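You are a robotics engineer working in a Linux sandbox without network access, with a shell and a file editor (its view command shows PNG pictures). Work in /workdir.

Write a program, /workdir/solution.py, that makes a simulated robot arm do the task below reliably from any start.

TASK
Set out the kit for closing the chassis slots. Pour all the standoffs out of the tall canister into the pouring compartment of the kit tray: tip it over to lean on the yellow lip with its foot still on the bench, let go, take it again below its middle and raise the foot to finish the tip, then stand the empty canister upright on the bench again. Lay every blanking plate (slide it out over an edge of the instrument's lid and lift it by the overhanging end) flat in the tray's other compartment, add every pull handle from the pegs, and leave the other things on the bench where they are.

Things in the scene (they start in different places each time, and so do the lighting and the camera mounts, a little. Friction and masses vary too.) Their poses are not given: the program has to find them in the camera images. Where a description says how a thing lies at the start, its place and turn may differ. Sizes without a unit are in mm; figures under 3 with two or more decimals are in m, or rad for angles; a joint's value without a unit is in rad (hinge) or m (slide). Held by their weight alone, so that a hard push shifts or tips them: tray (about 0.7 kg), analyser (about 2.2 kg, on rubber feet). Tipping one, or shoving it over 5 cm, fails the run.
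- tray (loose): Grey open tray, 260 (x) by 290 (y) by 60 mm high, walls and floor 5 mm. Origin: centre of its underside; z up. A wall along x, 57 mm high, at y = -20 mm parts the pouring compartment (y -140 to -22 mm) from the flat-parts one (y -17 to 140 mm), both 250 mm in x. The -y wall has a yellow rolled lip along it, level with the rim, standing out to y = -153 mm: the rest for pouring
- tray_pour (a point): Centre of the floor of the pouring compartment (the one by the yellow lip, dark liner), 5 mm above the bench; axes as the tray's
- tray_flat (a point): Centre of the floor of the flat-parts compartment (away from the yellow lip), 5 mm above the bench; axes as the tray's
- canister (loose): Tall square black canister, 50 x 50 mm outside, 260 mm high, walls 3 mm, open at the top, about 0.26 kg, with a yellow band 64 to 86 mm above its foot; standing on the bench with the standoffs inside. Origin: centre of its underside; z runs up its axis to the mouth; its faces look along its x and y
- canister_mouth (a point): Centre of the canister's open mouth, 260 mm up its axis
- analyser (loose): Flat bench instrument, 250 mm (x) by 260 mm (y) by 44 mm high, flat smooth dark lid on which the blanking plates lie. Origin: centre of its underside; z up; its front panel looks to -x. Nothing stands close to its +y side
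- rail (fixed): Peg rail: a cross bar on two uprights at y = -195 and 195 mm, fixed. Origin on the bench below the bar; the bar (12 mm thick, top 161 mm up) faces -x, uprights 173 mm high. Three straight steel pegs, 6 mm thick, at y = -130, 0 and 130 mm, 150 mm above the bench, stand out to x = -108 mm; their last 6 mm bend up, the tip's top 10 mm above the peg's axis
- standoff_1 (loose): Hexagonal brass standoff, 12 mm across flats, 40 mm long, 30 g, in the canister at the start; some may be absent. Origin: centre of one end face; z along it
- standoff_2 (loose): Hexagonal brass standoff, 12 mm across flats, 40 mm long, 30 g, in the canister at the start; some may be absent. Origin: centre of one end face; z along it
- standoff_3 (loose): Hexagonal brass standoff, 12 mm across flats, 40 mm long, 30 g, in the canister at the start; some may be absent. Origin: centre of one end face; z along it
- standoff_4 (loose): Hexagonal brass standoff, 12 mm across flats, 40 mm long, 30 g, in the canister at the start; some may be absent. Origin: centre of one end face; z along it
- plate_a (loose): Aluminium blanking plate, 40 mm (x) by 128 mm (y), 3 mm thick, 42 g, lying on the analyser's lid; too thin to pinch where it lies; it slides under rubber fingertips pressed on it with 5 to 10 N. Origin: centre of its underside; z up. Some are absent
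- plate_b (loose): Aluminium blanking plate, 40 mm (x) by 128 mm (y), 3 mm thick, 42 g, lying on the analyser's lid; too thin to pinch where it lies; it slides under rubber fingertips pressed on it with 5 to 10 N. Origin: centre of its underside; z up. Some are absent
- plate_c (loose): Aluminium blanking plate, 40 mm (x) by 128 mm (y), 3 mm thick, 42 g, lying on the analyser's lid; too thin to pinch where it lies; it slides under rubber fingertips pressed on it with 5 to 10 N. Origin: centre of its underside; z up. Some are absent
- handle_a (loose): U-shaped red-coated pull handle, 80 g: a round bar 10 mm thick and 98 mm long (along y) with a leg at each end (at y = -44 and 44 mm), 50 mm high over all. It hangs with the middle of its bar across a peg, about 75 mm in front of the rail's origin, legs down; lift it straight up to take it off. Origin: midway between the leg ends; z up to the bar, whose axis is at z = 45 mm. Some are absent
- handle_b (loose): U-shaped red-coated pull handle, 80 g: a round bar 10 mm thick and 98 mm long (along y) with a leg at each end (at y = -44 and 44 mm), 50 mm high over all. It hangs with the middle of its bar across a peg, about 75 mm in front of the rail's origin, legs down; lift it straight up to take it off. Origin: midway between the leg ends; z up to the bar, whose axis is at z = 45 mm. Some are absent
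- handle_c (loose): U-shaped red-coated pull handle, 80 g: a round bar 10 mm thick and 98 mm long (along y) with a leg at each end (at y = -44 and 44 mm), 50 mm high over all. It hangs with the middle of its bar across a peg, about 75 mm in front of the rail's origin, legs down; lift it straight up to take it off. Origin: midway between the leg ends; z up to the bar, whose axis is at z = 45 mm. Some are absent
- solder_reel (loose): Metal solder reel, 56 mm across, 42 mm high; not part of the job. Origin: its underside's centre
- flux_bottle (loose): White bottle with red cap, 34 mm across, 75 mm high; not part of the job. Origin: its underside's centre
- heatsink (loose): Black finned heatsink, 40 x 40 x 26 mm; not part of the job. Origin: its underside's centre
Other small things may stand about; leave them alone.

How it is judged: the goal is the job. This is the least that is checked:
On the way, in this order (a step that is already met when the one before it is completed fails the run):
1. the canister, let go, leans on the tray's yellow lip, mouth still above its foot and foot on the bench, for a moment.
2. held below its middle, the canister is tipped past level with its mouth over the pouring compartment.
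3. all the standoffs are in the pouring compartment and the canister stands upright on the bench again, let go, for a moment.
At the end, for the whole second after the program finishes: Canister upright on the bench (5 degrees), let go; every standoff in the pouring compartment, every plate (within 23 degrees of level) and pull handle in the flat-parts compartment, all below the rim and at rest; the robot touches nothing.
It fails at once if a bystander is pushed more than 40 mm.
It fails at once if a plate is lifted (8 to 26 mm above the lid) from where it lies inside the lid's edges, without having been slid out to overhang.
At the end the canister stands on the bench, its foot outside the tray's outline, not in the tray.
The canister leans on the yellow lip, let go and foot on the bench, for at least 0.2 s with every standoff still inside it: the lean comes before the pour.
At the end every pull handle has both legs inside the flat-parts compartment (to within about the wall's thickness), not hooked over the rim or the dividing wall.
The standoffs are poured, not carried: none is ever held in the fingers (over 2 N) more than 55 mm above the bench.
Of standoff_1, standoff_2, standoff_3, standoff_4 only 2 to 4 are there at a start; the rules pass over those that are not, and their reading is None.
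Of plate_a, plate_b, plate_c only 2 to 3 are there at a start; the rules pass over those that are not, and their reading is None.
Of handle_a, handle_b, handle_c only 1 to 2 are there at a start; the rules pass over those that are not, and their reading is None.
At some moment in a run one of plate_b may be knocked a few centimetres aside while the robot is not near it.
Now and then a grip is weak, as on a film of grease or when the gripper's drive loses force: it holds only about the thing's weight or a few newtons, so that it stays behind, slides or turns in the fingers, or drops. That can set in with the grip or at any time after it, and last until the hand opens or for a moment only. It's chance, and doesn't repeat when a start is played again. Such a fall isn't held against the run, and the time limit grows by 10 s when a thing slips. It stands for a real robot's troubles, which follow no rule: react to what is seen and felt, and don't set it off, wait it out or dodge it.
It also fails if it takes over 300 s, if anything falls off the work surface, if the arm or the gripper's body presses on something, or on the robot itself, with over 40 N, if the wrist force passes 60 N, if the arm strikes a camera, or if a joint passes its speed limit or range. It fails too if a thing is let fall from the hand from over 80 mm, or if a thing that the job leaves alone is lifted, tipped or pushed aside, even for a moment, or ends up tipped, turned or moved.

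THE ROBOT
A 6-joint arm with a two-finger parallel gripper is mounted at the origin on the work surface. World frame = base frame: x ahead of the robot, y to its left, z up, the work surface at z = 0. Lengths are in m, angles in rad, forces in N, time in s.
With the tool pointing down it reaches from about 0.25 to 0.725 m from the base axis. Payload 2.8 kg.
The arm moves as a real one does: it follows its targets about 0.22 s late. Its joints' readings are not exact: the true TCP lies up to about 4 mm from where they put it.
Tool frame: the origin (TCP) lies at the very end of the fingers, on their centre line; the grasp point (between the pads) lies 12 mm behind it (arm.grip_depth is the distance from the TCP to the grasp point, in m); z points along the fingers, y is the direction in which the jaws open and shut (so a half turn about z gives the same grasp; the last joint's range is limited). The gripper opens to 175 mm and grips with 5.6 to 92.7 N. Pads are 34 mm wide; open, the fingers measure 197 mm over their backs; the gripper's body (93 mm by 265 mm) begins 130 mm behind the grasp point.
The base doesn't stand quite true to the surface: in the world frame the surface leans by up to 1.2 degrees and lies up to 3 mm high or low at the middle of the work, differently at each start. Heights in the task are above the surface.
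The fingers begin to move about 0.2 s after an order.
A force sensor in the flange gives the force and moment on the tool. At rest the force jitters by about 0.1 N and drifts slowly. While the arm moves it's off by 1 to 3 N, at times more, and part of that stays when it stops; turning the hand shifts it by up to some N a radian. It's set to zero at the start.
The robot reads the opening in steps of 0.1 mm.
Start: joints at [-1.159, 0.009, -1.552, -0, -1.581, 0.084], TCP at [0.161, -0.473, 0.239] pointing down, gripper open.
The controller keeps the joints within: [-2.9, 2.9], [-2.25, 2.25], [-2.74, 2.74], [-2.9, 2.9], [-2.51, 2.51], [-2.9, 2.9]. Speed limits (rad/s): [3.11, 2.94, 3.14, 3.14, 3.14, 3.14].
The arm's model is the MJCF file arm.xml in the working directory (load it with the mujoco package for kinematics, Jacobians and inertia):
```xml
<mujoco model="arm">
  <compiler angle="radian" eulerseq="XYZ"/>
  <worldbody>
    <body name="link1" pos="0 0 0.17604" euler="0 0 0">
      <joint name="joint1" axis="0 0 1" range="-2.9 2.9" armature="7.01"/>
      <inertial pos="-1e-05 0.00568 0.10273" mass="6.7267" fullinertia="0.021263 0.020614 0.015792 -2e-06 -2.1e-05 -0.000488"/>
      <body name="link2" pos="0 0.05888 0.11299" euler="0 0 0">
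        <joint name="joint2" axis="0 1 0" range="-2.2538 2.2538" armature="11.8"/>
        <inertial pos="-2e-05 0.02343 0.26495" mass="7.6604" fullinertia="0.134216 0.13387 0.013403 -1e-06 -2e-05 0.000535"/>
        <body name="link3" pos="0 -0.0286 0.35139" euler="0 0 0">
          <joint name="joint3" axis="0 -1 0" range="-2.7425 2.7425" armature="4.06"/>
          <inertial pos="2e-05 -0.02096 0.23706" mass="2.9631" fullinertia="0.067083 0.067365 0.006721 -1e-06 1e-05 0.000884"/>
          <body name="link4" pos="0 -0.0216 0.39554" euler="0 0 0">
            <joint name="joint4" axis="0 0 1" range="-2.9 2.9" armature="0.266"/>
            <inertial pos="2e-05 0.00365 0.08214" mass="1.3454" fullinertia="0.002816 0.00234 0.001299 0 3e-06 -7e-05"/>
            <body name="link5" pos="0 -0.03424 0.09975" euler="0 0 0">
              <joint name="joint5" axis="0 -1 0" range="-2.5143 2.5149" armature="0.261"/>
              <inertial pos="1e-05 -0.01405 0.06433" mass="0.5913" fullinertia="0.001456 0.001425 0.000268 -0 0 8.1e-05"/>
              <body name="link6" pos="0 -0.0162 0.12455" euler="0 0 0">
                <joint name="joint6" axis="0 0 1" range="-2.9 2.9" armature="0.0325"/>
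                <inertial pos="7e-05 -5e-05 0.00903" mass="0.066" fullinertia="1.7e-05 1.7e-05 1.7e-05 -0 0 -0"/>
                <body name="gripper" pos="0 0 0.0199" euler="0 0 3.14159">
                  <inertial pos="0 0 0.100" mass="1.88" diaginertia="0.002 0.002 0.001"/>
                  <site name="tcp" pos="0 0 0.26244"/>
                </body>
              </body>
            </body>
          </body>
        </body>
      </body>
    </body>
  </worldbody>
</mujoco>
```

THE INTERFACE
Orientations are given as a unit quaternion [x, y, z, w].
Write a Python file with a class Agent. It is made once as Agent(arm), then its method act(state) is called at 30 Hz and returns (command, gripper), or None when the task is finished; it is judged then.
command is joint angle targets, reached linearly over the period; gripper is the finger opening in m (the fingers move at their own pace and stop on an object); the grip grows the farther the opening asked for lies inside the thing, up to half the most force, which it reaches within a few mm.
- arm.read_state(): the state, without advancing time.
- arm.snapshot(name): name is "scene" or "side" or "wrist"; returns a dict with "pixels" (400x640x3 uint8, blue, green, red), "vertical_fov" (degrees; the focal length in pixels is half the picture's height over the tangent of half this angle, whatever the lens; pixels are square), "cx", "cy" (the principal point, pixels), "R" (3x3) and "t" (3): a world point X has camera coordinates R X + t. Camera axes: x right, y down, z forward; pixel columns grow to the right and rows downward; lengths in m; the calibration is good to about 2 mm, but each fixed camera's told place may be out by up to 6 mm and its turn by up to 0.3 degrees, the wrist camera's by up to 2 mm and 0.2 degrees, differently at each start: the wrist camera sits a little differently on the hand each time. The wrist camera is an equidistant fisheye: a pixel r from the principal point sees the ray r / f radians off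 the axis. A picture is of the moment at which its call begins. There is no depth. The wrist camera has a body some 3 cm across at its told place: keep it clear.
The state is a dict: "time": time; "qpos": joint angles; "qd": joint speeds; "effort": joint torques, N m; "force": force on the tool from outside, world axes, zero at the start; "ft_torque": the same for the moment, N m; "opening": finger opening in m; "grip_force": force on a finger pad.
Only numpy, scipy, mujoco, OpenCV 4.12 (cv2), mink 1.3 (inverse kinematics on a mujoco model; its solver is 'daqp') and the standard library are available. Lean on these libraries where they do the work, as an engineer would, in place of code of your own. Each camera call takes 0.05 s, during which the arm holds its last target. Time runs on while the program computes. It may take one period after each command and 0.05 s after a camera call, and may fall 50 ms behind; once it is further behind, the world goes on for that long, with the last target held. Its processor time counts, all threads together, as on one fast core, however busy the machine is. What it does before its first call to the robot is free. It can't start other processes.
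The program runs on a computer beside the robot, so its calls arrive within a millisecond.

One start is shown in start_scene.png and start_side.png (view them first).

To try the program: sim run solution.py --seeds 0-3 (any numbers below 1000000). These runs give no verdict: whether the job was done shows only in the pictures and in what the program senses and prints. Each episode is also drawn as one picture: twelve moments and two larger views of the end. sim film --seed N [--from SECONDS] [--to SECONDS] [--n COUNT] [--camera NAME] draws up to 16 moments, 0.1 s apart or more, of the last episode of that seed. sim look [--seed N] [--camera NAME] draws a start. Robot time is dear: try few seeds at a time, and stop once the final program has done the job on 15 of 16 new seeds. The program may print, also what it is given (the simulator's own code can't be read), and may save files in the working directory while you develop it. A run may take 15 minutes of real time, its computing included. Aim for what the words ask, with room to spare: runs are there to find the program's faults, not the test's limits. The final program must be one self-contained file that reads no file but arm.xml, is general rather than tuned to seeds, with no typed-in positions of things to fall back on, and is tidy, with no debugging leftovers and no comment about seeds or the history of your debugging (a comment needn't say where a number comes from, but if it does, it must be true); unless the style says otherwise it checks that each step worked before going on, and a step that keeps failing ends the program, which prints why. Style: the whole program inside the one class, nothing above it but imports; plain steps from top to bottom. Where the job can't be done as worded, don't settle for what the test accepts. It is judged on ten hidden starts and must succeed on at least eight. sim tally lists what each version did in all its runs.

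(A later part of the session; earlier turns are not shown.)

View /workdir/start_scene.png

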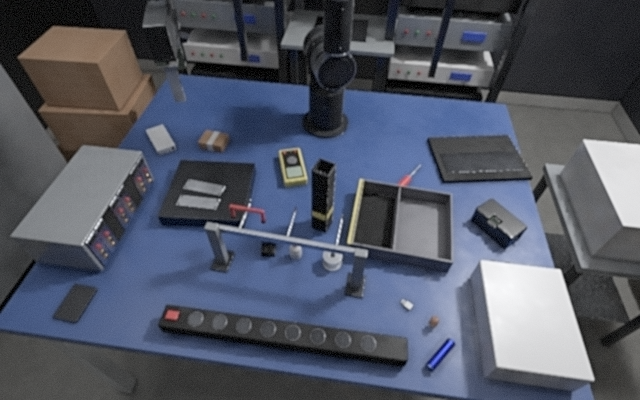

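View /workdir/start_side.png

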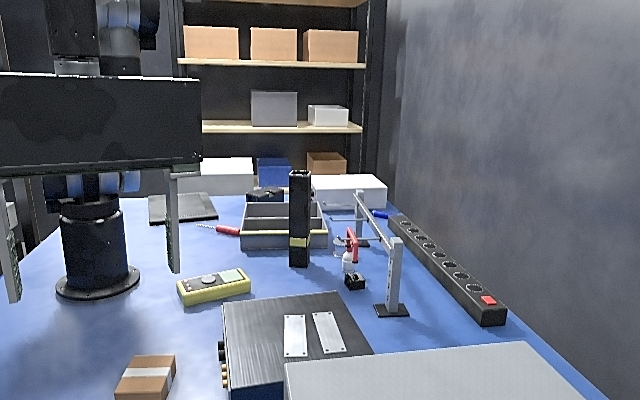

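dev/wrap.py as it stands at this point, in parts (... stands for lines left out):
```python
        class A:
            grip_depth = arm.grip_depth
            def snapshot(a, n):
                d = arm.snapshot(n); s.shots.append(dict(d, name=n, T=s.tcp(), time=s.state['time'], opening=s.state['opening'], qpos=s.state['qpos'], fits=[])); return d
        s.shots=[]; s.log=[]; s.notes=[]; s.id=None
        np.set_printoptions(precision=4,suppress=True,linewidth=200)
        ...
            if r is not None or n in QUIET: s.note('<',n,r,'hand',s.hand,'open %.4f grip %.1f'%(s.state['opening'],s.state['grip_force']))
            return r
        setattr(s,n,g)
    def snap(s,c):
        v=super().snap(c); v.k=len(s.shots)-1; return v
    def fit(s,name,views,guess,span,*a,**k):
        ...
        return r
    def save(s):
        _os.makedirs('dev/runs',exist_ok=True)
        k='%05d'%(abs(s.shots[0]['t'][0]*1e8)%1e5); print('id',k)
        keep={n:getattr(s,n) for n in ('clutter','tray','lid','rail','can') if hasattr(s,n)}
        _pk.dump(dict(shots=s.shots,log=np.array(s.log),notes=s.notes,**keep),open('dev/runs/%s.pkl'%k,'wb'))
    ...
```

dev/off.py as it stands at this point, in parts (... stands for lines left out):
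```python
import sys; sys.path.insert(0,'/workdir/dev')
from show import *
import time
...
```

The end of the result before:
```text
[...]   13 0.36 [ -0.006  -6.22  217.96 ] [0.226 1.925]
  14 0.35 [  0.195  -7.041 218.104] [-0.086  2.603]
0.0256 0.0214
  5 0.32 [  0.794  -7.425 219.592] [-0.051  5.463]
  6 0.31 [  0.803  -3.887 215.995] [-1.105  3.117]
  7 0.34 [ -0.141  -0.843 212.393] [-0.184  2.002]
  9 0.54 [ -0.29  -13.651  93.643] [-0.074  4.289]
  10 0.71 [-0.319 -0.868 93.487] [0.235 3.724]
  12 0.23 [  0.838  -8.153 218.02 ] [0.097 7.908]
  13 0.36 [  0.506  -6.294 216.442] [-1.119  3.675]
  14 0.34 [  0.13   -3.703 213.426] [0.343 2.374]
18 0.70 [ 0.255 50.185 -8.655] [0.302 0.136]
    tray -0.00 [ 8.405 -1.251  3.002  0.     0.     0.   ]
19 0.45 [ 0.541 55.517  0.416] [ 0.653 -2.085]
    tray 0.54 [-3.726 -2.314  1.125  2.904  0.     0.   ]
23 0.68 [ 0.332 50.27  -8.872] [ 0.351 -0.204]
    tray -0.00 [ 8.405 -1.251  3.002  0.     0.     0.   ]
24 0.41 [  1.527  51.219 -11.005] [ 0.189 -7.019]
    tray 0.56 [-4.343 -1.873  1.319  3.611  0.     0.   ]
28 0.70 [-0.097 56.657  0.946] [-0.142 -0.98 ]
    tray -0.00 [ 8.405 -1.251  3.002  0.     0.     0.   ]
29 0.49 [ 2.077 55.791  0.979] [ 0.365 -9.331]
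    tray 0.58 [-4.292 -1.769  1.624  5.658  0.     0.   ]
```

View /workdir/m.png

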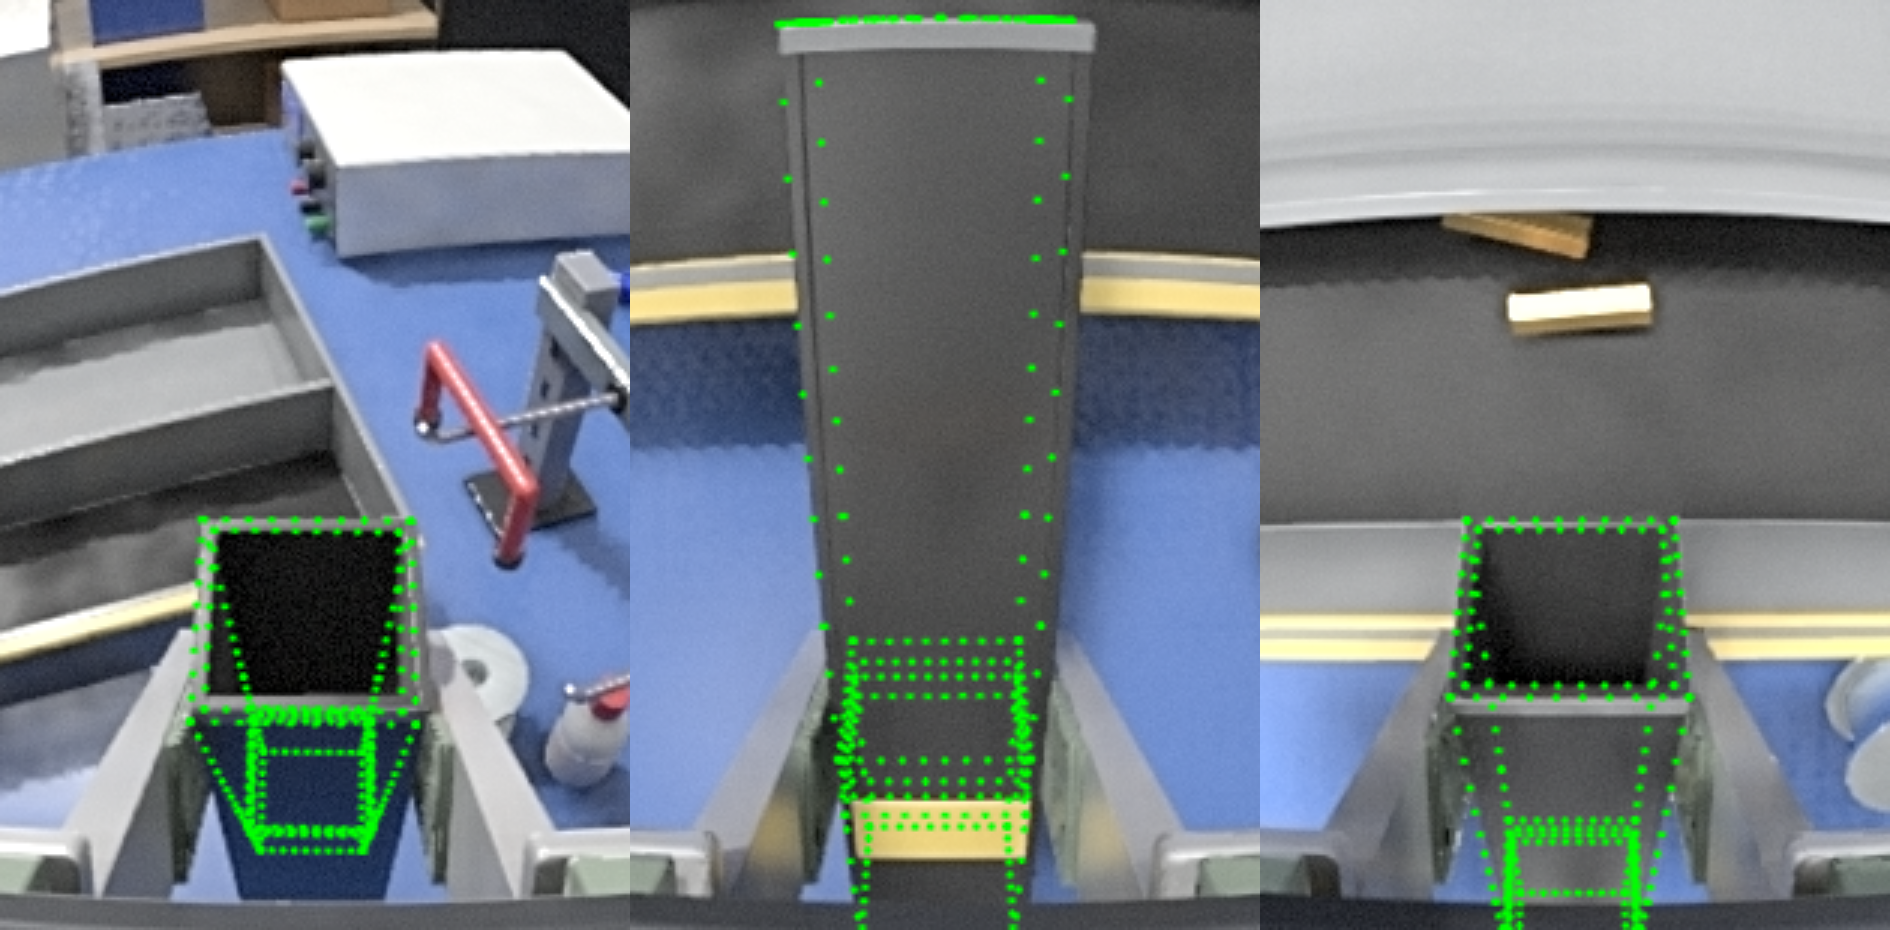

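```bash
cd /workdir; python - <<'E'
import pickle,numpy as np
L=pickle.load(open('dev/runs/s5.pkl','rb'))['log']; v=np.abs(np.diff(L[:,20:26],axis=0))/np.diff(L[:,0])[:,None]
i=np.flatnonzero(v.max(1)>1.7); print(np.unique(np.round(L[i,0])),v.max(0), L[:,20:26].min(0),L[:,20:26].max(0))
s=open('solution.py').read()
head=s[:s.index("    # ------------------------------------------------------------------ the job")]
tail=s[s.index("    # ------------------------------------------------------------------ moving"):]
head=head.replace('''    CARRY_Z = 0.135         # the hand's body above everything, a load above the clutter
''','''    CARRY_Z = 0.20          # fingertips above everything but the standing canister
''').replace('''    def __init__(self, arm):''','''    class Setback(Exception):
        """A step went wrong in a way that is worth another try."""

    def __init__(self, arm):''').replace('''    PINCH = 0.050           # pads' distance from a plate's centre
''','''    LIP_Y = -0.149          # where the canister bears on the lip, in the tray's frame
    PINCH = 0.050           # pads' distance from a plate's centre
''')
mid='''    # ------------------------------------------------------------------ the job

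    def job(self):
        self.q = np.array(self.state["qpos"])
        self.hand = self.measured_hand()
        self.gap, self.held = self.OPEN, 0.0
        yield from self.survey()
        yield from self.empty_canister()
        yield from self.collect("plate", self.look_at_lid, self.take_plate, self.pick_up_plate, self.put_plate)
        yield from self.collect("handle", self.look_at_pegs, self.take_handle, self.pick_up_handle, self.put_handle)
        yield from self.wait(1.0)
        print("The kit is set out.")

    def survey(self):
        """Look over the arm's reach; find the tray, rail, canister, analyser and clutter."""
        scene = self.snap("scene")
        views = yield from self.look_around()
        both = views + [scene]
        facing = np.radians(np.arange(-36, 37, 2.0))
        span = [0.008, 0.008, 0.012, 0.04, 0, 0]
        self.tray = self.require("tray", self.find("tray", both, *self.REACH, facing, span, 0.4, fit_views=views))
        self.rail = self.require("rail", self.find("rail", both, (0.6, 0.0), (0.2, 0.3), facing, span, 0.3))
        self.can = self.require("canister", self.find("canister", both, *self.REACH, self.QUARTER_TURN,
                                                      [0.008, 0.008, 0.012, 0.15, 0, 0], 0.3, fit_views=views, tries=3))
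        plate = self.require("plates", self.find("plate", views[:1], *self.REACH, facing, [0.012, 0.012, 0.014, 0.06, 0, 0],
                                                 0.5, z=0.044, fit_views=views, tries=2))
        self.lid = self.require("analyser", self.find("lid", views[:1], plate[:2], (0.11, 0.10), facing, [0.008, 0.008, 0, 0.04, 0, 0],
                                                      0.25, z=plate[2] - 0.044, fit_views=views[:2]))
        self.map_clutter(both)
        self.first_views = views

    def look_around(self):
        """Three pictures from high above the arm's reach, starting at the nearer end."""
        yield from self.rise(self.CLEAR_Z)
        self.gap, views = self.OPEN, []
        for x, y in ((0.40, -0.25), (0.46, 0.0), (0.42, 0.25))[::1 if self.hand[1] < 0 else -1]:
            yield from self.move([x, y, 0.36, 0, 0], speed=0.45)
            views.append((yield from self.look()))
        return views

    def recover(self, setback):
        """Let go and draw the hand clear, ready to look again."""
        print(f"{self.state['time']:.0f} s: {setback}")
        yield from self.let_go(self.state["opening"] + 0.025)
        yield from self.move(self.backed(self.hand, 0.06), speed=0.15)
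        yield from self.rise(self.CARRY_Z)

    # ------------------------------------------------------------------ the canister

    def empty_canister(self):
        """Lean, pour, stand up and park the canister, choosing each step by how it is seen to lie."""
        poured = False
        for _ in range(14):
            view = yield from self.locate_canister()
            try:
                if self.can[4] != 0:
                    if self.leans_on_lip() and not poured:
                        yield from self.pour()
                        poured = True
                    else:
                        yield from self.stand_canister()
                elif not poured or self.brass_inside(view):
                    poured = False
                    yield from self.lean_canister()
                elif self.parking_merit(self.choose_parking()[:2]) > self.parking_merit(self.can[:2]) + 0.025:
                    yield from self.shift_canister(self.choose_parking())
                    yield from self.release_canister()
                else:
                    return
            except self.Setback as setback:
                yield from self.recover(setback)
        raise RuntimeError("the canister is not empty and upright after repeated tries")

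    def locate_canister(self):
        """Find the canister from above: where it should be, or else standing or lying anywhere."""
        for attempt in range(2):
            standing = self.can[4] > -0.6
            if standing:
                yield from self.travel(self.over(self.can[:2], self.CLEAR_Z, self.can[3] + np.pi / 2), 0.12)
                view = yield from self.look()
                found = self.find("mouth", [view], self.can[:2], (0.03, 0.03), self.can[3] + self.QUARTER_TURN,
                                  [0.004, 0.004, 0, 0.1, 0, 0], 0.3, z=self.can[2], cell=0.001)
            else:
                middle = self.place(self.can, [0, 0, 0.15])
                yield from self.travel(self.over(middle, self.CARRY_Z, self.reachable(self.can[3] + np.pi / 2, middle)), 0.12)
                view = yield from self.look()
                found = self.find_lying_canister([view], self.can[:2], (0.04, 0.06), self.can[3] + np.arange(-0.2, 0.21, 0.04))
            if found:
                self.can = found[0]
                return view
            if attempt == 0:
                views = yield from self.look_around()
                found = (self.find("canister", views, *self.REACH, self.QUARTER_TURN, [0.008, 0.008, 0.012, 0.15, 0, 0], 0.35, tries=3)
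                         or self.find_lying_canister(views, *self.REACH, np.radians(np.arange(-180, 180, 5.0))))
                self.can = self.require("canister", found)
        raise RuntimeError("the canister is not to be seen from above")

    def find_lying_canister(self, views, centre, half, yaws):
        """Poses of a canister with its foot on the bench, leaning on something or lying flat."""
        z = self.bench(centre) + 0.024
        found = []
        for tilt in (1.26, 1.55):
            for _, guess in self.scan("canister", views, centre, half, yaws, z, (-tilt, 0))[:2]:
                guess[2] = self.bench(guess) + 0.024
                found.append(self.fit("canister", views, guess, [0.008, 0.012, 0, 0.06, 0.16, 0], effort=16))
        score, pose = max(found, key=lambda result: result[0])
        if score < 0.3:
            return []
        x, run = self.lip_crossing(pose)
        on_lip = -np.arctan2(run, self.tray[2] + 0.06 - pose[2] + 0.024)
        if abs(x) < 0.13 and 0.1 < run < 0.25 and abs(pose[4] - on_lip) < 0.2:
            pose[4] = on_lip
        return [pose]

    def lip_crossing(self, pose):
        """Where along the lip a lying canister points, and how far the lip is from its foot's edge."""
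        x, y, _ = self.local(self.tray, self.place(pose, [0, 0.025, 0]))
        skew = pose[3] - self.tray[3]
        run = (self.LIP_Y - y) / max(np.cos(skew), 1e-3)
        return x - run * np.sin(skew), run

    def leans_on_lip(self):
        x, run = self.lip_crossing(self.can)
        return abs(x) < 0.095 and 0.15 < run < 0.235 and abs(self.wrap(self.can[3] - self.tray[3], 2 * np.pi)) < 0.35 and self.can[4] > -1.4

    def brass_inside(self, view):
        floor = self.place(self.can, np.mgrid[-0.02:0.021:0.002, -0.02:0.021:0.002, 0.03:0.031].reshape(3, -1).T)
        blue, _, red = cv2.remap(view.image, self.project(view, floor[None]), None, cv2.INTER_LINEAR)[0].T
        return np.mean((red - blue > 12) & (red > 1.6 * blue)) > 0.06

    def lean_canister(self):
        """Set the standing canister before the lip, tip it on to the lip and let go."""
        spot, lean = self.choose_lane()
        yield from self.shift_canister(spot)
        start = self.can.copy()
        yield from self.pivot(start, 0, lean - 0.05)
        yield from self.feel(lambda u: self.hand_for(self.tipped(start, lean - 0.05 + 0.09 * u)), 1.8, 2.5)
        yield from self.release_canister()

    def pour(self):
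        """Take the leaning canister below its middle, raise its foot over the lip, and lay it back."""
        yield from self.take_canister(self.LOW_GRIP, -self.can[4])
        yaw, rest, steep = self.can[3], -self.can[4], np.radians(138)
        ahead = self.direction(yaw + np.pi / 2)
        run = self.lip_crossing(self.can)[1]
        lip = self.place(self.can, [0, 0.025, run / np.sin(rest)])

        def pouring(tilt, lift=0.0):
            """The hand pose that keeps the mouth low in the compartment and the side just off the lip."""
            out = np.interp(tilt, [rest, np.pi / 2], [0.26 * np.sin(rest) - run, 0.058])
            slope = -1 / np.tan(tilt)
            height = max(0.005 - out * slope, 0.005 - (out - 0.009) * slope, -0.022)
            pose = np.array([0, 0, 0, yaw, -tilt, 0])
            pose[:3] = lip + ahead * out + [0, 0, height + lift] - self.place(pose, [0, 0.025, 0.26])
            return self.hand_for(pose)

        yield from self.move(pouring(rest), speed=0.05)
        yield from self.follow(lambda u: pouring(rest + u * (steep - rest)), 4.5)
        yield from self.move(pouring(steep, 0.022), speed=0.05)
        yield from self.wait(0.8)
        yield from self.follow(lambda u: pouring(steep + u * (rest - steep), 0.022 * (1 - u) ** 2), 2.6)
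        yield from self.lower(0.012, 3.0)
        yield from self.release_canister()

    def stand_canister(self):
        """Take the lying canister near its mouth and stand it up on its foot."""
        yield from self.take_canister(self.TOP_GRIP, max(self.TOP_TILT, -self.can[4] - 0.45))
        yield from self.pivot(self.can.copy(), -self.can[4], 0)
        yield from self.move(self.hand + [0, 0, 0.003, 0, 0])
        yield from self.lower(0.012, 2.0)
        yield from self.release_canister()

    def shift_canister(self, spot):
        """Carry the standing canister just above the bench and set it down at a spot, still held."""
        self.can[3] = spot[3] + self.wrap(self.can[3] - spot[3], np.pi / 2)
        unloaded = yield from self.take_canister(self.TOP_GRIP, self.TOP_TILT)
        hop = np.array([0, 0, 0.007, 0, 0, 0])
        start, goal = self.can + hop, np.array([*spot[:2], self.can[2] + self.bench(spot) - self.bench(self.can), *spot[3:]]) + hop
        yield from self.move(self.hand_for(start), speed=0.05)
        yield from self.settle()
        way, length = self.route(start, goal, self.room("clutter", "tray", "lid", "rail"), 0.055)
        periods = int(max(1.0, length / 0.07, abs(goal[3] - start[3]) / 0.45) / self.DT)
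        trail, weight = [self.hand], unloaded - self.state["force"][2]
        for i in range(1, periods + 1):
            weight += 0.25 * (unloaded - self.state["force"][2] - weight)
            if weight < 1.0:
                yield from self.move(trail[max(0, i - 12)])
                yield from self.lower(0.012, 2.0)
                self.can = self.held_pose()
                raise self.Setback("the canister slid down in the fingers")
            yield from self.step(self.hand_for(way(self.ease(i / periods))))
            trail.append(self.hand)
        if not (yield from self.lower(0.018, 2.0)):
            raise self.Setback("the canister's foot did not meet the bench")
        self.can = self.held_pose()

    def take_canister(self, along, tilt):
        """Grip the canister this far from its foot; give the upward force felt before gripping."""
        self.grip = np.array([0, 0, along, tilt])
        self.can[3] = self.reachable(self.can[3] + np.pi / 2, self.can) - np.pi / 2
        yield from self.travel(self.backed(self.hand_for(self.can), 0.08), 0.08)
        yield from self.move(self.hand_for(self.can), speed=0.12)
        yield from self.settle()
        unloaded = (yield from self.mean_force())[2]
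        yield from self.close(0.05, "canister")
        return unloaded

    def release_canister(self):
        self.can = self.held_pose()
        yield from self.let_go(0.08)
        yield from self.wait(0.3)
        yield from self.move(self.backed(self.hand, 0.08), speed=0.2)

    def pivot(self, start, tilt_from, tilt_to):
        """Turn the canister about the edge of its foot, which stays lightly on the bench."""
        def hand(u):
            self.can = self.tipped(start, tilt_from + u * (tilt_to - tilt_from))
            return self.hand_for(self.can) + [0, 0, 0.002 * np.sqrt(abs(np.sin(np.pi * u))), 0, 0]
        yield from self.follow(hand, 3.3)

    def tipped(self, pose, tilt):
        turned = np.array([*pose[:4], -tilt, 0])
        turned[:3] += self.place(pose, [0, 0.025, 0]) - self.place(turned, [0, 0.025, 0])
        return turned

    def hand_for(self, pose):
        """The hand pose that holds the canister at this pose with the present grip."""
        hand = np.array([*self.place(pose, self.grip[:3]), pose[3] + np.pi / 2, self.grip[3] + pose[4]])
        return self.backed(hand, -self.arm.grip_depth)

    def held_pose(self):
        pose = np.array([0, 0, 0, self.hand[3] - np.pi / 2, self.hand[4] - self.grip[3], 0])
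        pose[:3] = self.backed(self.hand, self.arm.grip_depth)[:3] - self.place(pose, self.grip[:3])
        return pose

    def choose_lane(self):
        """Where to stand the canister, and how far to tip it, to keep clear of everything."""
        low, pegs = self.room("clutter", "lid"), self.room("rail")
        lanes = []
        for x in np.arange(-0.08, 0.081, 0.01):
            for skew in (0, -0.1, 0.1, -0.2, 0.2):
                for run in (0.19, 0.175):
                    spot = np.array([*self.place(self.tray, [x, self.LIP_Y, 0]), self.tray[3] + skew, 0, 0])
                    spot[:3] = self.place(spot, [0, -run - 0.025, 0])
                    body = self.place(spot, [[0, y, 0] for y in np.linspace(0, run + 0.02, 12)])
                    fingers = self.place(spot, [[side, 0.11, 0] for side in (-0.04, 0.04)])
                    margin = min(low(body).min() - 0.028, low(fingers).min() - 0.018, pegs(body).min() - 0.06, 0.025)
                    merit = (margin - 0.03 * abs(skew) - 0.05 * abs(x - 0.06 * skew) + 0.1 * run
                             - 0.02 * np.linalg.norm(spot[:2] - self.can[:2]))
                    lanes.append((merit, margin, spot, np.arctan2(run, self.tray[2] + 0.06 - self.bench(spot))))
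        _, margin, spot, lean = max(lanes, key=lambda lane: lane[0])
        if margin < 0:
            raise RuntimeError("there is no free lane in which to tip the canister")
        return spot, lean

    def parking_merit(self, spots):
        """High for free spots that leave the hand room at the analyser and at the pegs."""
        return (3 * np.minimum(self.room("clutter", "tray")(spots), 0.06) + np.minimum(self.room("lid")(spots), 0.19)
                + np.minimum(self.room("rail")(spots), 0.11) - 10 * np.maximum(0, 0.36 - np.linalg.norm(spots, axis=-1)))

    def choose_parking(self):
        shifts = np.mgrid[-0.12:0.121:0.01, -0.1:0.201:0.01].reshape(2, -1).T
        merit = self.parking_merit(self.can[:2] + shifts) - 0.1 * np.linalg.norm(shifts, axis=1)
        return np.array([*(self.can[:2] + shifts[merit.argmax()]), self.can[2], self.tray[3], 0, 0])

    # ------------------------------------------------------------------ plates and handles

    def collect(self, name, look_for, take, pick_up, put):
        """Move every thing of a kind to the flat-parts compartment, fetching any that fall on the way."""
        wanted = delivered = seen = 0
        for _ in range(9):
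            waiting = yield from look_for()
            wanted = max(wanted, len(waiting))
            if not wanted:
                raise RuntimeError(f"no {name} is to be seen")
            try:
                if waiting:
                    load = yield from take(waiting)
                elif seen >= wanted:
                    return
                else:
                    stray = yield from self.find_stray(name)
                    if stray is None:
                        if max(delivered, (yield from self.count_in_tray(name))) >= wanted:
                            return
                        raise RuntimeError(f"a {name} fell and is not to be found")
                    load = yield from pick_up(stray)
                yield from put(load, max(seen, min(delivered, wanted - 1)))
            except self.Setback as setback:
                yield from self.recover(setback)
            if self.in_compartment(self.hand[:3], 0.02):
                delivered += 1
                seen = yield from self.count_in_tray(name)
        raise RuntimeError(f"a {name} is not in the tray after repeated tries")

    def in_compartment(self, points, slack):
        x, y, _ = self.local(self.tray, points).T
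        return (np.abs(x) < 0.125 + slack) & (y > -0.017 - slack) & (y < 0.14 + slack)

    def count_in_tray(self, name):
        middle = self.place(self.tray, [0, 0.06, 0.008])
        yield from self.travel(self.over(middle, self.CARRY_Z, self.tray[3] - np.pi / 2), self.OPEN)
        view = yield from self.look()
        if name == "plate":
            return len(self.find_plates([view], middle, (0.11, 0.06), middle[2], 0.42))
        floor = self.place(self.tray, np.mgrid[-0.125:0.125:0.002, -0.017:0.14:0.002, 0.015:0.016].reshape(3, -1).T)
        red = cv2.remap(self.cue(view.image, view.valid, "red"), self.project(view, floor[None]), None, cv2.INTER_LINEAR)
        return int(np.sum(red > 0.25) * 0.002 ** 2 / self.HANDLE_AREA + 0.4)

    def find_stray(self, name):
        """The pose of a fallen plate or handle that was not there at the start and is not in its compartment."""
        views = yield from self.look_around()
        if name == "plate":
            lies, yaws, least = [(0, (0, 0)), (0.025, (0, 0)), (0.055, (0, 0))], np.arange(-90, 90, 4.0), 0.5
            span, middle = [0.012, 0.015, 0.025, 0.12, 0.7, 0.35], (0, 0, 0)
        else:
            lies, yaws, least = [(0.005, (0, np.pi / 2)), (0.049, (0, np.pi / 2)), (0, (0, 0))], np.arange(-180, 180, 8.0), 0.4
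            span, middle = [0.012, 0.012, 0.025, 0.2, 0.6, 0.9], (0, 0, 0.03)
        guesses = [guess for z, lie in lies for guess in self.scan(name, views, *self.REACH, np.radians(yaws), self.can[2] + z, lie)]
        strays = []
        for _, guess in sorted(guesses, key=lambda guess: -guess[0]):
            centre = self.place(guess, middle)
            if len(strays) < 6 and not self.in_compartment(centre, -0.015):
                score, pose = self.fit(name, views, guess, span, middle, effort=16)
                before = self.fit(name, self.first_views, pose, [0.002, 0.002, 0, 0, 0, 0])[0]
                strays.append((score if before < 0.6 * score else 0, pose))
        score, pose = max(strays, key=lambda stray: stray[0])
        return pose if score > least else None

    # ------------------------------------------------------------------ the plates

    def look_at_lid(self):
        yield from self.travel(self.over(self.place(self.lid, [0, 0.02, 0]), self.CARRY_Z, self.lid[3] - np.pi / 2), self.OPEN)
        view = yield from self.look()
        score, lid = self.fit("lid", [view], self.lid, [0.012, 0.012, 0, 0.05, 0, 0], effort=20)
        if score < 0.25:
            raise RuntimeError("the analyser's lid is not to be seen")
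        self.lid = lid
        return self.find_plates([view], self.lid[:2], (0.13, 0.13), self.lid[2] + 0.044, 0.57)

    def find_plates(self, views, centre, half, z, least):
        yaws = self.lid[3] + np.radians(np.arange(-90, 90, 3.0))
        return self.find("plate", views, centre, half, yaws, [0.004, 0.004, 0, 0.06, 0, 0], least, z=z, tries=5, apart=0.075)

    def take_plate(self, plates):
        """Slide a plate out until its end can be pinched beside the lid, and lift it by that end."""
        plate, goal = self.choose_slide(plates)
        for _ in range(3):
            if self.pinch_distance(plate) > 0.06:
                yield from self.slide_plate(plate, goal)
                plate = goal
            self.gap = 0.09
            yield from self.move([*self.place(plate, [0, self.PINCH, 0.035]), plate[3] - np.pi / 2, 0], speed=0.2)
            view = yield from self.look()
            found = self.find_plates([view], self.place(plate, [0, -0.03, 0]), (0.025, 0.06), self.lid[2] + 0.044, 0.55)
            if not found:
                raise self.Setback("the plate is not where it was slid to")
            plate = min(found, key=lambda pose: np.linalg.norm(pose[:2] - plate[:2]))
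            if self.pinch_distance(plate) <= 0.06:
                return (yield from self.pinch_plate(plate, max(self.PINCH, self.pinch_distance(plate)), False))
            plate, goal = self.choose_slide([plate])
        raise self.Setback("the plate does not slide out far enough")

    def pinch_distance(self, plate):
        """How far from the plate's centre the pads must be for the open fingers to pass the lid's edge."""
        skew = plate[3] - self.lid[3]
        inside = 0.135 - self.local(self.lid, plate[:3])[1] + 0.038 * abs(np.sin(skew))
        return 0.017 + inside / max(np.cos(skew), 0.1)

    def choose_slide(self, plates):
        """The plate, and its overhanging pose, whose slide stays farthest from the other plates."""
        def outline(pose, grow=0.0):
            return tuple(pose[:2] * 1e3), (40 + grow, 128 + grow), np.degrees(pose[3])

        slides = []
        for plate in plates:
            x, y, _ = self.local(self.lid, plate[:3])
            for side in np.arange(-0.04, 0.041, 0.005):
                for share in (1.0, 0.5, 0.0):
                    skew = share * (plate[3] - self.lid[3])
                    out = 0.140 - (self.PINCH - 0.017) * np.cos(skew) + 0.038 * abs(np.sin(skew))
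                    goal = np.array([*self.place(self.lid, [x + side, min(out, 0.119), 0.044]), self.lid[3] + skew, 0, 0])
                    cost = (200 * abs(side) + 2e3 * max(0, abs(x + side) - 0.095) + 3e3 * max(0, out - 0.119)
                            + 3 * (1 - share) - 50 * y)
                    for other in plates:
                        for u in np.linspace(0.15, 1, 6) if other is not plate else ():
                            corners = cv2.rotatedRectangleIntersection(outline(plate + u * (goal - plate), 10), outline(other))[1]
                            cost += 0 if corners is None else 0.1 * cv2.contourArea(cv2.convexHull(corners))
                    slides.append((cost, plate, goal))
        return min(slides, key=lambda slide: slide[0])[1:]

    def slide_plate(self, plate, goal):
        """Press the closed fingertips on the plate with about 8 N and draw it to the goal."""
        start, end = (np.array([*self.place(pose, [0, -0.008, 0.003]), pose[3] - np.pi / 2, 0]) for pose in (plate, goal))
        self.gap = 0.004
        yield from self.move(start + [0, 0, 0.03, 0, 0], speed=0.25)
        yield from self.jaws_rest()
        yield from self.move(start + [0, 0, 0.009, 0, 0], speed=0.1)
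        if not (yield from self.lower(0.02, 2.0, speed=0.008)):
            raise self.Setback("the fingertips did not meet the plate")
        start[2], end[2] = self.hand[2], self.hand[2] + self.bench(end) - self.bench(start)
        self.lid[2] = self.hand[2] - 0.047 + self.bench(self.lid) - self.bench(start)
        periods, trim = int(max(1.5, np.linalg.norm(end[:2] - start[:2]) / 0.035) / self.DT), 0.0
        for i in range(periods + 8):
            if i > 12:
                trim += 1.5e-5 * np.clip(self.state["force"][2] - self.tare[2] - 8.0, -8, 8)
            yield from self.step(start + self.ease(min(1, i / periods)) * (end - start) + [0, 0, trim, 0, 0])
        yield from self.move(self.hand + [0, 0, 0.012, 0, 0], speed=0.05)

    def pick_up_plate(self, plate):
        """Lift a fallen plate by its higher end."""
        flipped = plate * [1, 1, 1, 1, -1, -1] + [0, 0, 0, np.pi, 0, 0]
        plate = max((plate, flipped), key=lambda pose: pose[4] - 0.05 * abs(self.wrap(pose[3], 2 * np.pi)))
        plate[3] = self.reachable(plate[3] - np.pi / 2, plate) + np.pi / 2
        above = np.array([*(self.place(plate, [0, self.PINCH, 0]) + [0, 0, 0.09]), plate[3] - np.pi / 2, 0])
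        yield from self.travel(above, 0.09)
        view = yield from self.look()
        plate = self.fit("plate", [view], plate, [0.008, 0.008, 0.005, 0.08, 0.08, 0.08], effort=20)[1]
        return (yield from self.pinch_plate(plate, self.PINCH, True))

    def pinch_plate(self, plate, distance, fallen):
        """Pinch the plate across its width and lift it; give its pose relative to the hand."""
        self.gap = 0.054
        end = self.place(plate, [0, distance, 0])
        yield from self.move([*end[:2], end[2] + 0.012 + 0.02 * fallen, plate[3] - np.pi / 2, 0], speed=0.1)
        yield from self.jaws_rest()
        if (yield from self.lower(0.021 + 0.025 * fallen, 4.0, speed=0.012 if fallen else 0.018)) and not fallen:
            raise self.Setback("the fingers met something beside the plate")
        load = plate - [*self.hand[:3], self.hand[3], 0, 0]
        load[:3] = Rotation.from_euler("z", -self.hand[3]).apply(load[:3])
        yield from self.close(0.04, "plate")
        start = self.hand.copy()
        yield from self.move(start + [0, 0, 0.025, 0, 0], speed=0.06)
        lifted = yield from self.see_held_plate(load)
        if not fallen and lifted[4] > 0.15:
            yield from self.move(start + [0, 0, 0.001, 0, 0], speed=0.03)
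            raise self.Setback("the plate turned in the fingers")
        yield from self.rise(self.CARRY_Z)
        return lifted

    def see_held_plate(self, load):
        """The held plate's pose relative to the hand: as it was, or as it is seen to have turned or slid."""
        view = yield from self.look()
        frame = np.array([*self.hand[:4], 0, 0])
        guess = np.array([*self.place(frame, load[:3]), load[3] + frame[3], load[4], 0])
        pads = self.local(guess, frame[:3] + [0, 0, 0.008]) * [0, 1, 0]
        score, pose = self.fit("held plate", [view], guess, [0.003, 0.004, 0.002, 0.015, 0.05, 0], pads)
        if score < 0.45:
            turned = []
            for sag in np.arange(0.15, 1.7, 0.3):
                trial = np.array([0, 0, 0, guess[3], sag, 0])
                trial[:3] = self.place(guess, pads) - self.place(trial, pads)
                turned.append(self.fit("held plate", [view], trial, [0.002, 0.01, 0.004, 0.01, 0.17, 0], pads))
            other_score, other = max(turned, key=lambda result: result[0])
            pose = other if other_score > score + 0.1 else guess
        return np.array([*self.local(frame, pose[:3]), pose[3] - frame[3], pose[4], 0])

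    def put_plate(self, load, slot):
        """Lower the plate into its place in a row across the compartment, until it or the fingers touch."""
        x = -0.08 + 0.05 * min(slot, 3)
        goal = np.array([*self.place(self.tray, [x, 0.11, 0])[:2], self.hand[2], self.tray[3] - np.pi / 2, 0])
        yield from self.carry(goal, 0.114)
        load = yield from self.see_held_plate(load)
        self.refit_tray((yield from self.look()))
        tilt = np.clip(load[4] - 1.0, 0, 0.5)
        far_end = Rotation.from_euler("y", -tilt).apply(self.place(load, [0, -0.064, 0]))
        y = -0.017 + far_end[0] + np.clip((0.157 - far_end[0] - max(0.017, 0.128 - far_end[0])) / 2, 0.008, 0.015)
        goal = np.array([*self.place(self.tray, [x, y, 0.02 + max(0, -far_end[2])]), self.tray[3] - np.pi / 2, tilt])
        yield from self.move([*goal[:2], goal[2] + 0.07, *goal[3:]], speed=0.2)
        yield from self.move(goal, speed=0.08)
        if not (yield from self.lower(0.03 + 0.03 * (load[4] > 0.15), 2.5)):
            raise self.Setback("the tray's floor was not felt")
        yield from self.move(self.hand + [0, 0, 0.001, 0, 0])
        yield from self.let_go(0.05)
        yield from self.rise(self.CARRY_Z)

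    def refit_tray(self, view):
        score, tray = self.fit("tray", [view], self.tray, [0.012, 0.012, 0, 0.04, 0, 0], effort=20)
        if score > 0.35:
            self.tray = tray

    # ------------------------------------------------------------------ the handles

    def look_at_pegs(self):
        """The handles that hang on the pegs, the one nearest the tray first."""
        yield from self.travel(self.over(self.place(self.rail, [-0.11, 0, 0]), self.CLEAR_Z, self.rail[3]), self.OPEN)
        view = yield from self.look()
        found = []
        for y in (0.13, 0, -0.13):
            found += self.find("handle", [view], self.place(self.rail, [-0.07, y, 0]), (0.035, 0.02),
                               self.rail[3] + np.arange(-0.5, 0.51, 0.05), [0.005, 0.005, 0.004, 0.08, 0, 0.15], 0.33,
                               z=self.rail[2] + 0.113)
        return found

    def take_handle(self, handles):
        """Grip the first handle by both legs and lift it straight up off its peg."""
        yield from self.grip_handle(handles[0], 0.075, [0.008, 0.008, 0, 0.1, 0, 0.1])
        yield from self.move(self.hand + [0, 0, 0.085, 0, 0], speed=0.1)
        return handles[0][5]

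    def pick_up_handle(self, handle):
        flipped = handle * [1, 1, 1, 1, -1, -1] + [0, 0, 0, np.pi, 0, 0]
        handle = min((handle, flipped), key=lambda pose: abs(self.wrap(pose[3] + 0.5, 2 * np.pi)))
        handle[3] = self.wrap(handle[3], 2 * np.pi)
        yield from self.grip_handle(handle, 0.09, [0.008, 0.008, 0.005, 0.1, 0.1, 0.1])
        yield from self.rise(self.CARRY_Z + 0.02)
        return handle[5]

    def grip_handle(self, handle, height, span):
        legs = (0, 0, 0.028)
        yield from self.travel([*(self.place(handle, legs) + [0, 0, height]), handle[3], 0], 0.15)
        view = yield from self.look()
        score, handle = self.fit("handle", [view], handle, span, legs)
        if score < 0.3:
            raise self.Setback("the handle is not where it was seen")
        self.gap = 0.116
        top = self.place(handle, [[0, y, z] for y in (-0.044, 0.044) for z in (0, 0.045)])[:, 2].max() + 0.012
        middle = self.place(handle, legs)
        yield from self.move([*middle[:2], top, handle[3], 0], speed=0.1)
        yield from self.jaws_rest()
        yield from self.lower(top - middle[2] + 0.008, 4.0, speed=0.02)
        yield from self.close(0.098, "handle")

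    def put_handle(self, lie, slot):
        """Set the handle down with its bar along the compartment, leaning so that it settles flat."""
        upright = abs(lie) < 0.5
        y = (0.025 if upright else 0.035) + 0.06 * (slot % 2)
        goal = np.array([*self.place(self.tray, [0.03, y, 0])[:2], self.hand[2], self.tray[3] - np.pi / 2, 0])
        yield from self.carry(goal, 0.0)
        goal[2], goal[4] = self.tray[2] + 0.04, 0.45 * upright
        yield from self.move(goal + [0, 0, 0.06, 0, 0], speed=0.2)
        yield from self.move(goal, speed=0.08)
        if not (yield from self.lower(0.045, 2.5, speed=0.012)):
            raise self.Setback("the tray's floor was not felt")
        yield from self.let_go(0.112)
        yield from self.rise(self.CARRY_Z)

'''
head=head.replace('''    CELL = 0.004 ''','''    HANDLE_AREA = 0.00178   # a lying handle, seen from above
    REACH = (0.5, 0.0), (0.25, 0.5)     # centre and half size of the bench within reach
    QUARTER_TURN = np.radians(np.arange(-45, 45, 5.0))
    CELL = 0.004 ''')
def rep(a,b):
    global tail
    assert a in tail,a
    tail=tail.replace(a,b)
def between(a,b,new):
    global tail
    tail=tail[:tail.index(a)]+new+(tail[tail.index(b,tail.index(a)):] if b else '')
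rep('''        self.hand = np.array(hand, float)
''','''        if self.state["opening"] < self.held - 0.006:
            self.held = 0.0
            raise self.Setback("the load slipped out of the fingers")
        self.hand = np.array(hand, float)
''')
between("    def travel(","    def feel(",'''    def travel(self, goal, gap):
        """Take the empty hand to a pose, over whatever is in between."""
        line = np.linspace(self.hand[:2], goal[:2], 20)
        near_canister = self.can[4] > -1.1 and self.room("canister")(line).min() < 0.125
        z = max(self.CLEAR_Z if near_canister else self.CARRY_Z, goal[2], self.hand[2])
        yield from self.rise(z if near_canister else self.CARRY_Z)
        self.gap = gap
        yield from self.move([*goal[:2], z, *goal[3:]], speed=0.4)
        if goal[2] < z:
            yield from self.move(goal, speed=0.25)
        yield from self.jaws_rest()

    def carry(self, goal, length):
        """Take a load that sticks out this far along the heading to a pose, around the canister."""
        room, load = self.room("canister"), length * self.direction(goal[3])[:2]
        way, distance = self.route(self.hand.copy(), goal, lambda p: np.minimum(room(p), room(p + load) + 0.02), 0.095)
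        yield from self.follow(way, max(1.2, distance / 0.33, abs(goal[3] - self.hand[3]) / 0.9))

''')
rep('''        self.tare = np.array(self.state["force"])
''','''        self.tare = yield from self.mean_force()
''')
between("    def close(","    def jaws_rest(",'''    def mean_force(self):
        forces = []
        for _ in range(4):
            forces.append(self.state["force"])
            yield
        return np.mean(forces, axis=0)

    def close(self, width, name):
        """Grip, and check that something of this width is firmly between the fingers."""
        yield from self.settle()
        self.gap = width - 0.012
        yield from self.jaws_rest()
        if abs(self.state["opening"] - width) > 0.005 or self.state["grip_force"] < 15:
            raise self.Setback(f"the fingers have no firm grip on the {name}")
        self.held = width

    def let_go(self, gap):
        yield from self.settle()
        self.gap, self.held = min(gap, self.OPEN), 0.0
        yield from self.jaws_rest()

''')
rep('''    def backed(self''','''    def reachable(self, heading, point):
        """The same heading, counted the way round that the last joint can turn at this point."""
        bearing = np.arctan2(point[1], point[0])
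        return bearing + self.wrap(heading - bearing, 2 * np.pi)

    def bench(self, point):
        """The bench's height, from its slope between the analyser and the tray."""
        return self.lid[2] + (self.tray[2] - self.lid[2]) * (point[1] - self.lid[1]) / (self.tray[1] - self.lid[1])

    def backed(self''')
rep('''        canister = rectangle("edge", 0.025, 0.025, 0.26) + rectangle("edge", 0.022, 0.022, 0.26)
''','''        mouth = rectangle("edge", 0.0255, 0.0255, 0.26) + rectangle("edge", 0.022, 0.022, 0.26)
        canister = [(*line, (0, 0, 1), (0, 0, 1)) for line in mouth]
''')
rep("for z in (0, 0.064, 0.086)]","for z in (0, 0.064, 0.086, 0.26)]")
rep('''            "canister": canister,
''','''            "canister": canister,
            "mouth": mouth,
''')
rep('''            "rail": [(''','''            "held plate": rectangle("edge", 0.02, 0.064, 0.003),
            "rail": [(''')
between('''            "handle": [(''','''        }
''','''            "handle": [("red", (x, -0.048, 0.045 + z), (x, 0.048, 0.045 + z)) for x, z in ((-0.003, -0.003), (0.003, 0.003), (-0.003, 0.003), (0.003, -0.003))]
            + [("red", (x, y, 0.006), (x, y, 0.045)) for x in (-0.003, 0.003) for y in (-0.047, -0.041, 0.041, 0.047)],
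''')
between("    def scan(","        pad = int(",'''    def scan(self, name, views, centre, half, yaws, z=0.0, lie=(0, 0), cell=0.003):
        """Match a thing's near-level lines in top-down views of a patch of bench: [(score, pose)], best first."""
        turn, lines = Rotation.from_euler("XY", lie).apply, []
        for kind, a, b, *faces in self.lines[name]:
            a, b = turn(a), turn(b)
            if abs(a[2] - b[2]) < 0.4 * np.linalg.norm(a - b) and (not faces or turn(faces)[:, 2].max() > -0.01):
                lines.append((kind, a, b))
''')
rep("layers.setdefault((kind, round(a[2], 2)), [])","layers.setdefault((kind, round((a[2] + b[2]) / 2, 2)), [])")
rep("np.full_like(x, z + ends[0][0][2])","np.full_like(x, z + np.mean(ends, axis=(0, 1))[2])")
rep("for (kind, height), ends in","for (kind, _), ends in")
rep("best, turn = scores.max(0), scores.argmax(0)","best, which = scores.max(0), scores.argmax(0)")
rep("z, yaws[turn[i, j]], 0, 0]))","z, yaws[which[i, j]], *lie]))")
between("    def find(self",None,'''    def find(self, name, views, centre, half, yaws, span, least, z=0.0, fit_views=None, tries=1, apart=0.0, cell=0.003):
        """The poses, best first, at which a thing scores at least so much; of two end to end within `apart`, the better."""
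        guesses = self.scan(name, views, centre, half, yaws, z, cell=cell)[:tries]
        found = []
        for score, pose in sorted((self.fit(name, fit_views or views, guess, span) for _, guess in guesses), key=lambda result: -result[0]):
            offsets = [np.abs(self.local(other, pose[:3])) for other in found]
            if score > least and not any(x < 0.25 * apart and y < apart for x, y, _ in offsets):
                found.append(pose)
        return found

    @staticmethod
    def require(name, found):
        if not found:
            raise RuntimeError(f"cannot see the {name}")
        return found[0]
''')
open('solution.py','w').write(head+mid+tail)
w=open('dev/wrap.py').read()
w=w[:w.index("VERB=")]+"VERB=QUIET+'survey locate_canister lean_canister pour stand_canister shift_canister look_at_lid slide_plate pinch_plate see_held_plate put_plate look_at_pegs take_handle put_handle count_in_tray find_stray pick_up_plate pick_up_handle recover'.split()\n"
w=w.replace("    def snap(s,c):","""    def brass_inside(s,v):
        r=super().brass_inside(v); s.note('brass',r,v.k); return r
    def snap(s,c):""").replace("d = arm.snapshot(n);","t0=_tm.time(); d = arm.snapshot(n); s.tsnap+=_tm.time()-t0;").replace("s.id=None","s.tsnap=0; s.t0=_tm.time()").replace("print('id',k)","print('id',k,'wall %.0f snap %.0f n %d'%(_tm.time()-s.t0,s.tsnap,len(s.shots)))")
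open('dev/wrap.py','w').write(w)
E
sed -i 's/for n in(.rise.,.move.,.settle.)/a.hand=np.array([0,-1,0,0,0.])\n    for n in("rise","move","settle")/' dev/off.py; OMP_NUM_THREADS=1 python dev/off.py
cat > dev/t2.py <<'E'
import sys; sys.path.insert(0,'/workdir/dev')
from show import *
np.set_printoptions(precision=3,suppress=True,linewidth=200)
R=load(5); ag.tray=R['tray']; ag.lid=R['lid']
f0=ag.fit
def fit(*a,**k):
    r=f0(*a,**k); print('   ',a[0],'%.2f'%r[0],r[1]); return r
ag.fit=fit
v=view(R['shots'][8]); print(ag.find_lying_canister([v],np.array([.47,-.038]),(.04,.06),.07+np.arange(-.2,.21,.04)))
v=view(R['shots'][15]); f=ag.find('mouth',[v],(.409,.014),(.03,.03),ag.QUARTER_TURN,[.004,.004,0,.1,0,0],.3,cell=.001,tries=3); ag.can=f[0]; print(ag.brass_inside(v))
v=view(R['shots'][30]); print(ag.find_plates([v],ag.place(ag.tray,[0,.06,0]),(.11,.06),.013,.42))
for k in (18,19,24,29):
    v=view(R['shots'][k]); ag.hand=ag.measured_hand()
    def look():
        return v
        yield
    ag.look=look
    try: next(ag.see_held_plate(np.array([.05,0,.007 if k<28 else -.002,np.pi/2,0,0])))
    except StopIteration as e: print(k,e.value)
v=view(R['shots'][32])
for y in (.13,0,-.13): ag.find("handle", [v], ag.place(R['rail'], [-0.07, y, 0]), (0.035, 0.02),.1 + np.arange(-0.5, 0.51, 0.05), [0.005, 0.005, 0.004, 0.08, 0, 0.15], 0.33,z=.116)
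E
OMP_NUM_THREADS=1 python dev/t2.py
```

```text
[  7.   8. 135. 150.] [1.43796002 1.52039863 1.13770324 1.22917883 1.01250251 2.30006211] [-1.15940602 -0.62536085 -2.25540882 -0.74516117 -2.01042712 -2.18963713] [ 0.93102421  0.65799405 -0.86883647  0.80121972 -1.13684396  2.42841531]
    canister 0.63 [ 0.469 -0.042  0.024  0.064 -1.306  0.   ]
    canister 0.47 [ 0.469 -0.032  0.024  0.07  -1.25   0.   ]
    canister 0.39 [ 0.469 -0.041  0.024  0.071 -1.39   0.   ]
    canister 0.50 [ 0.469 -0.044  0.024  0.071 -1.39   0.   ]
[array([ 0.469, -0.042,  0.024,  0.064, -1.249,  0.   ])]
    mouth 0.62 [0.409 0.012 0.    0.063 0.    0.   ]
    mouth 0.21 [0.407 0.042 0.    0.073 0.    0.   ]
    mouth 0.09 [ 0.421 -0.02   0.     0.591  0.     0.   ]
False
    plate 0.73 [0.355 0.358 0.013 0.159 0.    0.   ]
    plate 0.72 [0.46  0.36  0.013 0.079 0.    0.   ]
    plate 0.71 [0.405 0.361 0.013 0.168 0.    0.   ]
    plate 0.55 [0.461 0.342 0.013 0.078 0.    0.   ]
    plate 0.49 [0.359 0.333 0.013 0.157 0.    0.   ]
[array([0.355, 0.358, 0.013, 0.159, 0.   , 0.   ]), array([0.46 , 0.36 , 0.013, 0.079, 0.   , 0.   ]), array([0.405, 0.361, 0.013, 0.168, 0.   , 0.   ])]
    held plate 0.75 [ 0.486 -0.24   0.142 -0.292  0.005  0.   ]
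18 [ 0.05  -0.     0.009  1.576  0.005  0.   ]
    held plate 0.50 [0.36  0.358 0.144 0.083 0.003 0.   ]
19 [ 0.05  -0.     0.009  1.581  0.003  0.   ]
    held plate 0.62 [0.41  0.362 0.144 0.079 0.006 0.   ]
24 [ 0.05  -0.     0.009  1.577  0.006  0.   ]
    held plate 0.59 [ 0.459  0.362  0.134  0.075 -0.048  0.   ]
29 [ 0.054 -0.    -0.002  1.572 -0.048  0.   ]
    handle 0.54 [ 0.6    0.157  0.112  0.105  0.    -0.103]
    handle 0.10 [ 0.646  0.02   0.112  0.413  0.    -0.13 ]
    handle 0.00 [ 0.611 -0.091  0.112 -0.329  0.    -0.104]
Traceback (most recent call last):
  File "/workdir/dev/off.py", line 18, in <module>
    t=time.process_time(); list(a.survey()); t1=time.process_time()
                           ~~~~^^^^^^^^^^^^
  File "/workdir/solution.py", line 87, in survey
    self.map_clutter(both)
    ~~~~~~~~~~~~~~~~^^^^^^
  File "/workdir/solution.py", line 767, in map_clutter
    known = cv2.dilate(self.footprints("tray", "lid"), np.ones((7, 7))) | cv2.dilate(self.footprints("canister"), np.ones((9, 9)))
                       ~~~~~~~~~~~~~~~^^^^^^^^^^^^^^^
  File "/workdir/solution.py", line 773, in footprints
    "held plate": rectangle("edge", 0.02, 0.064, 0.003),
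                  ^^^^^^^^^
NameError: name 'rectangle' is not defined
```

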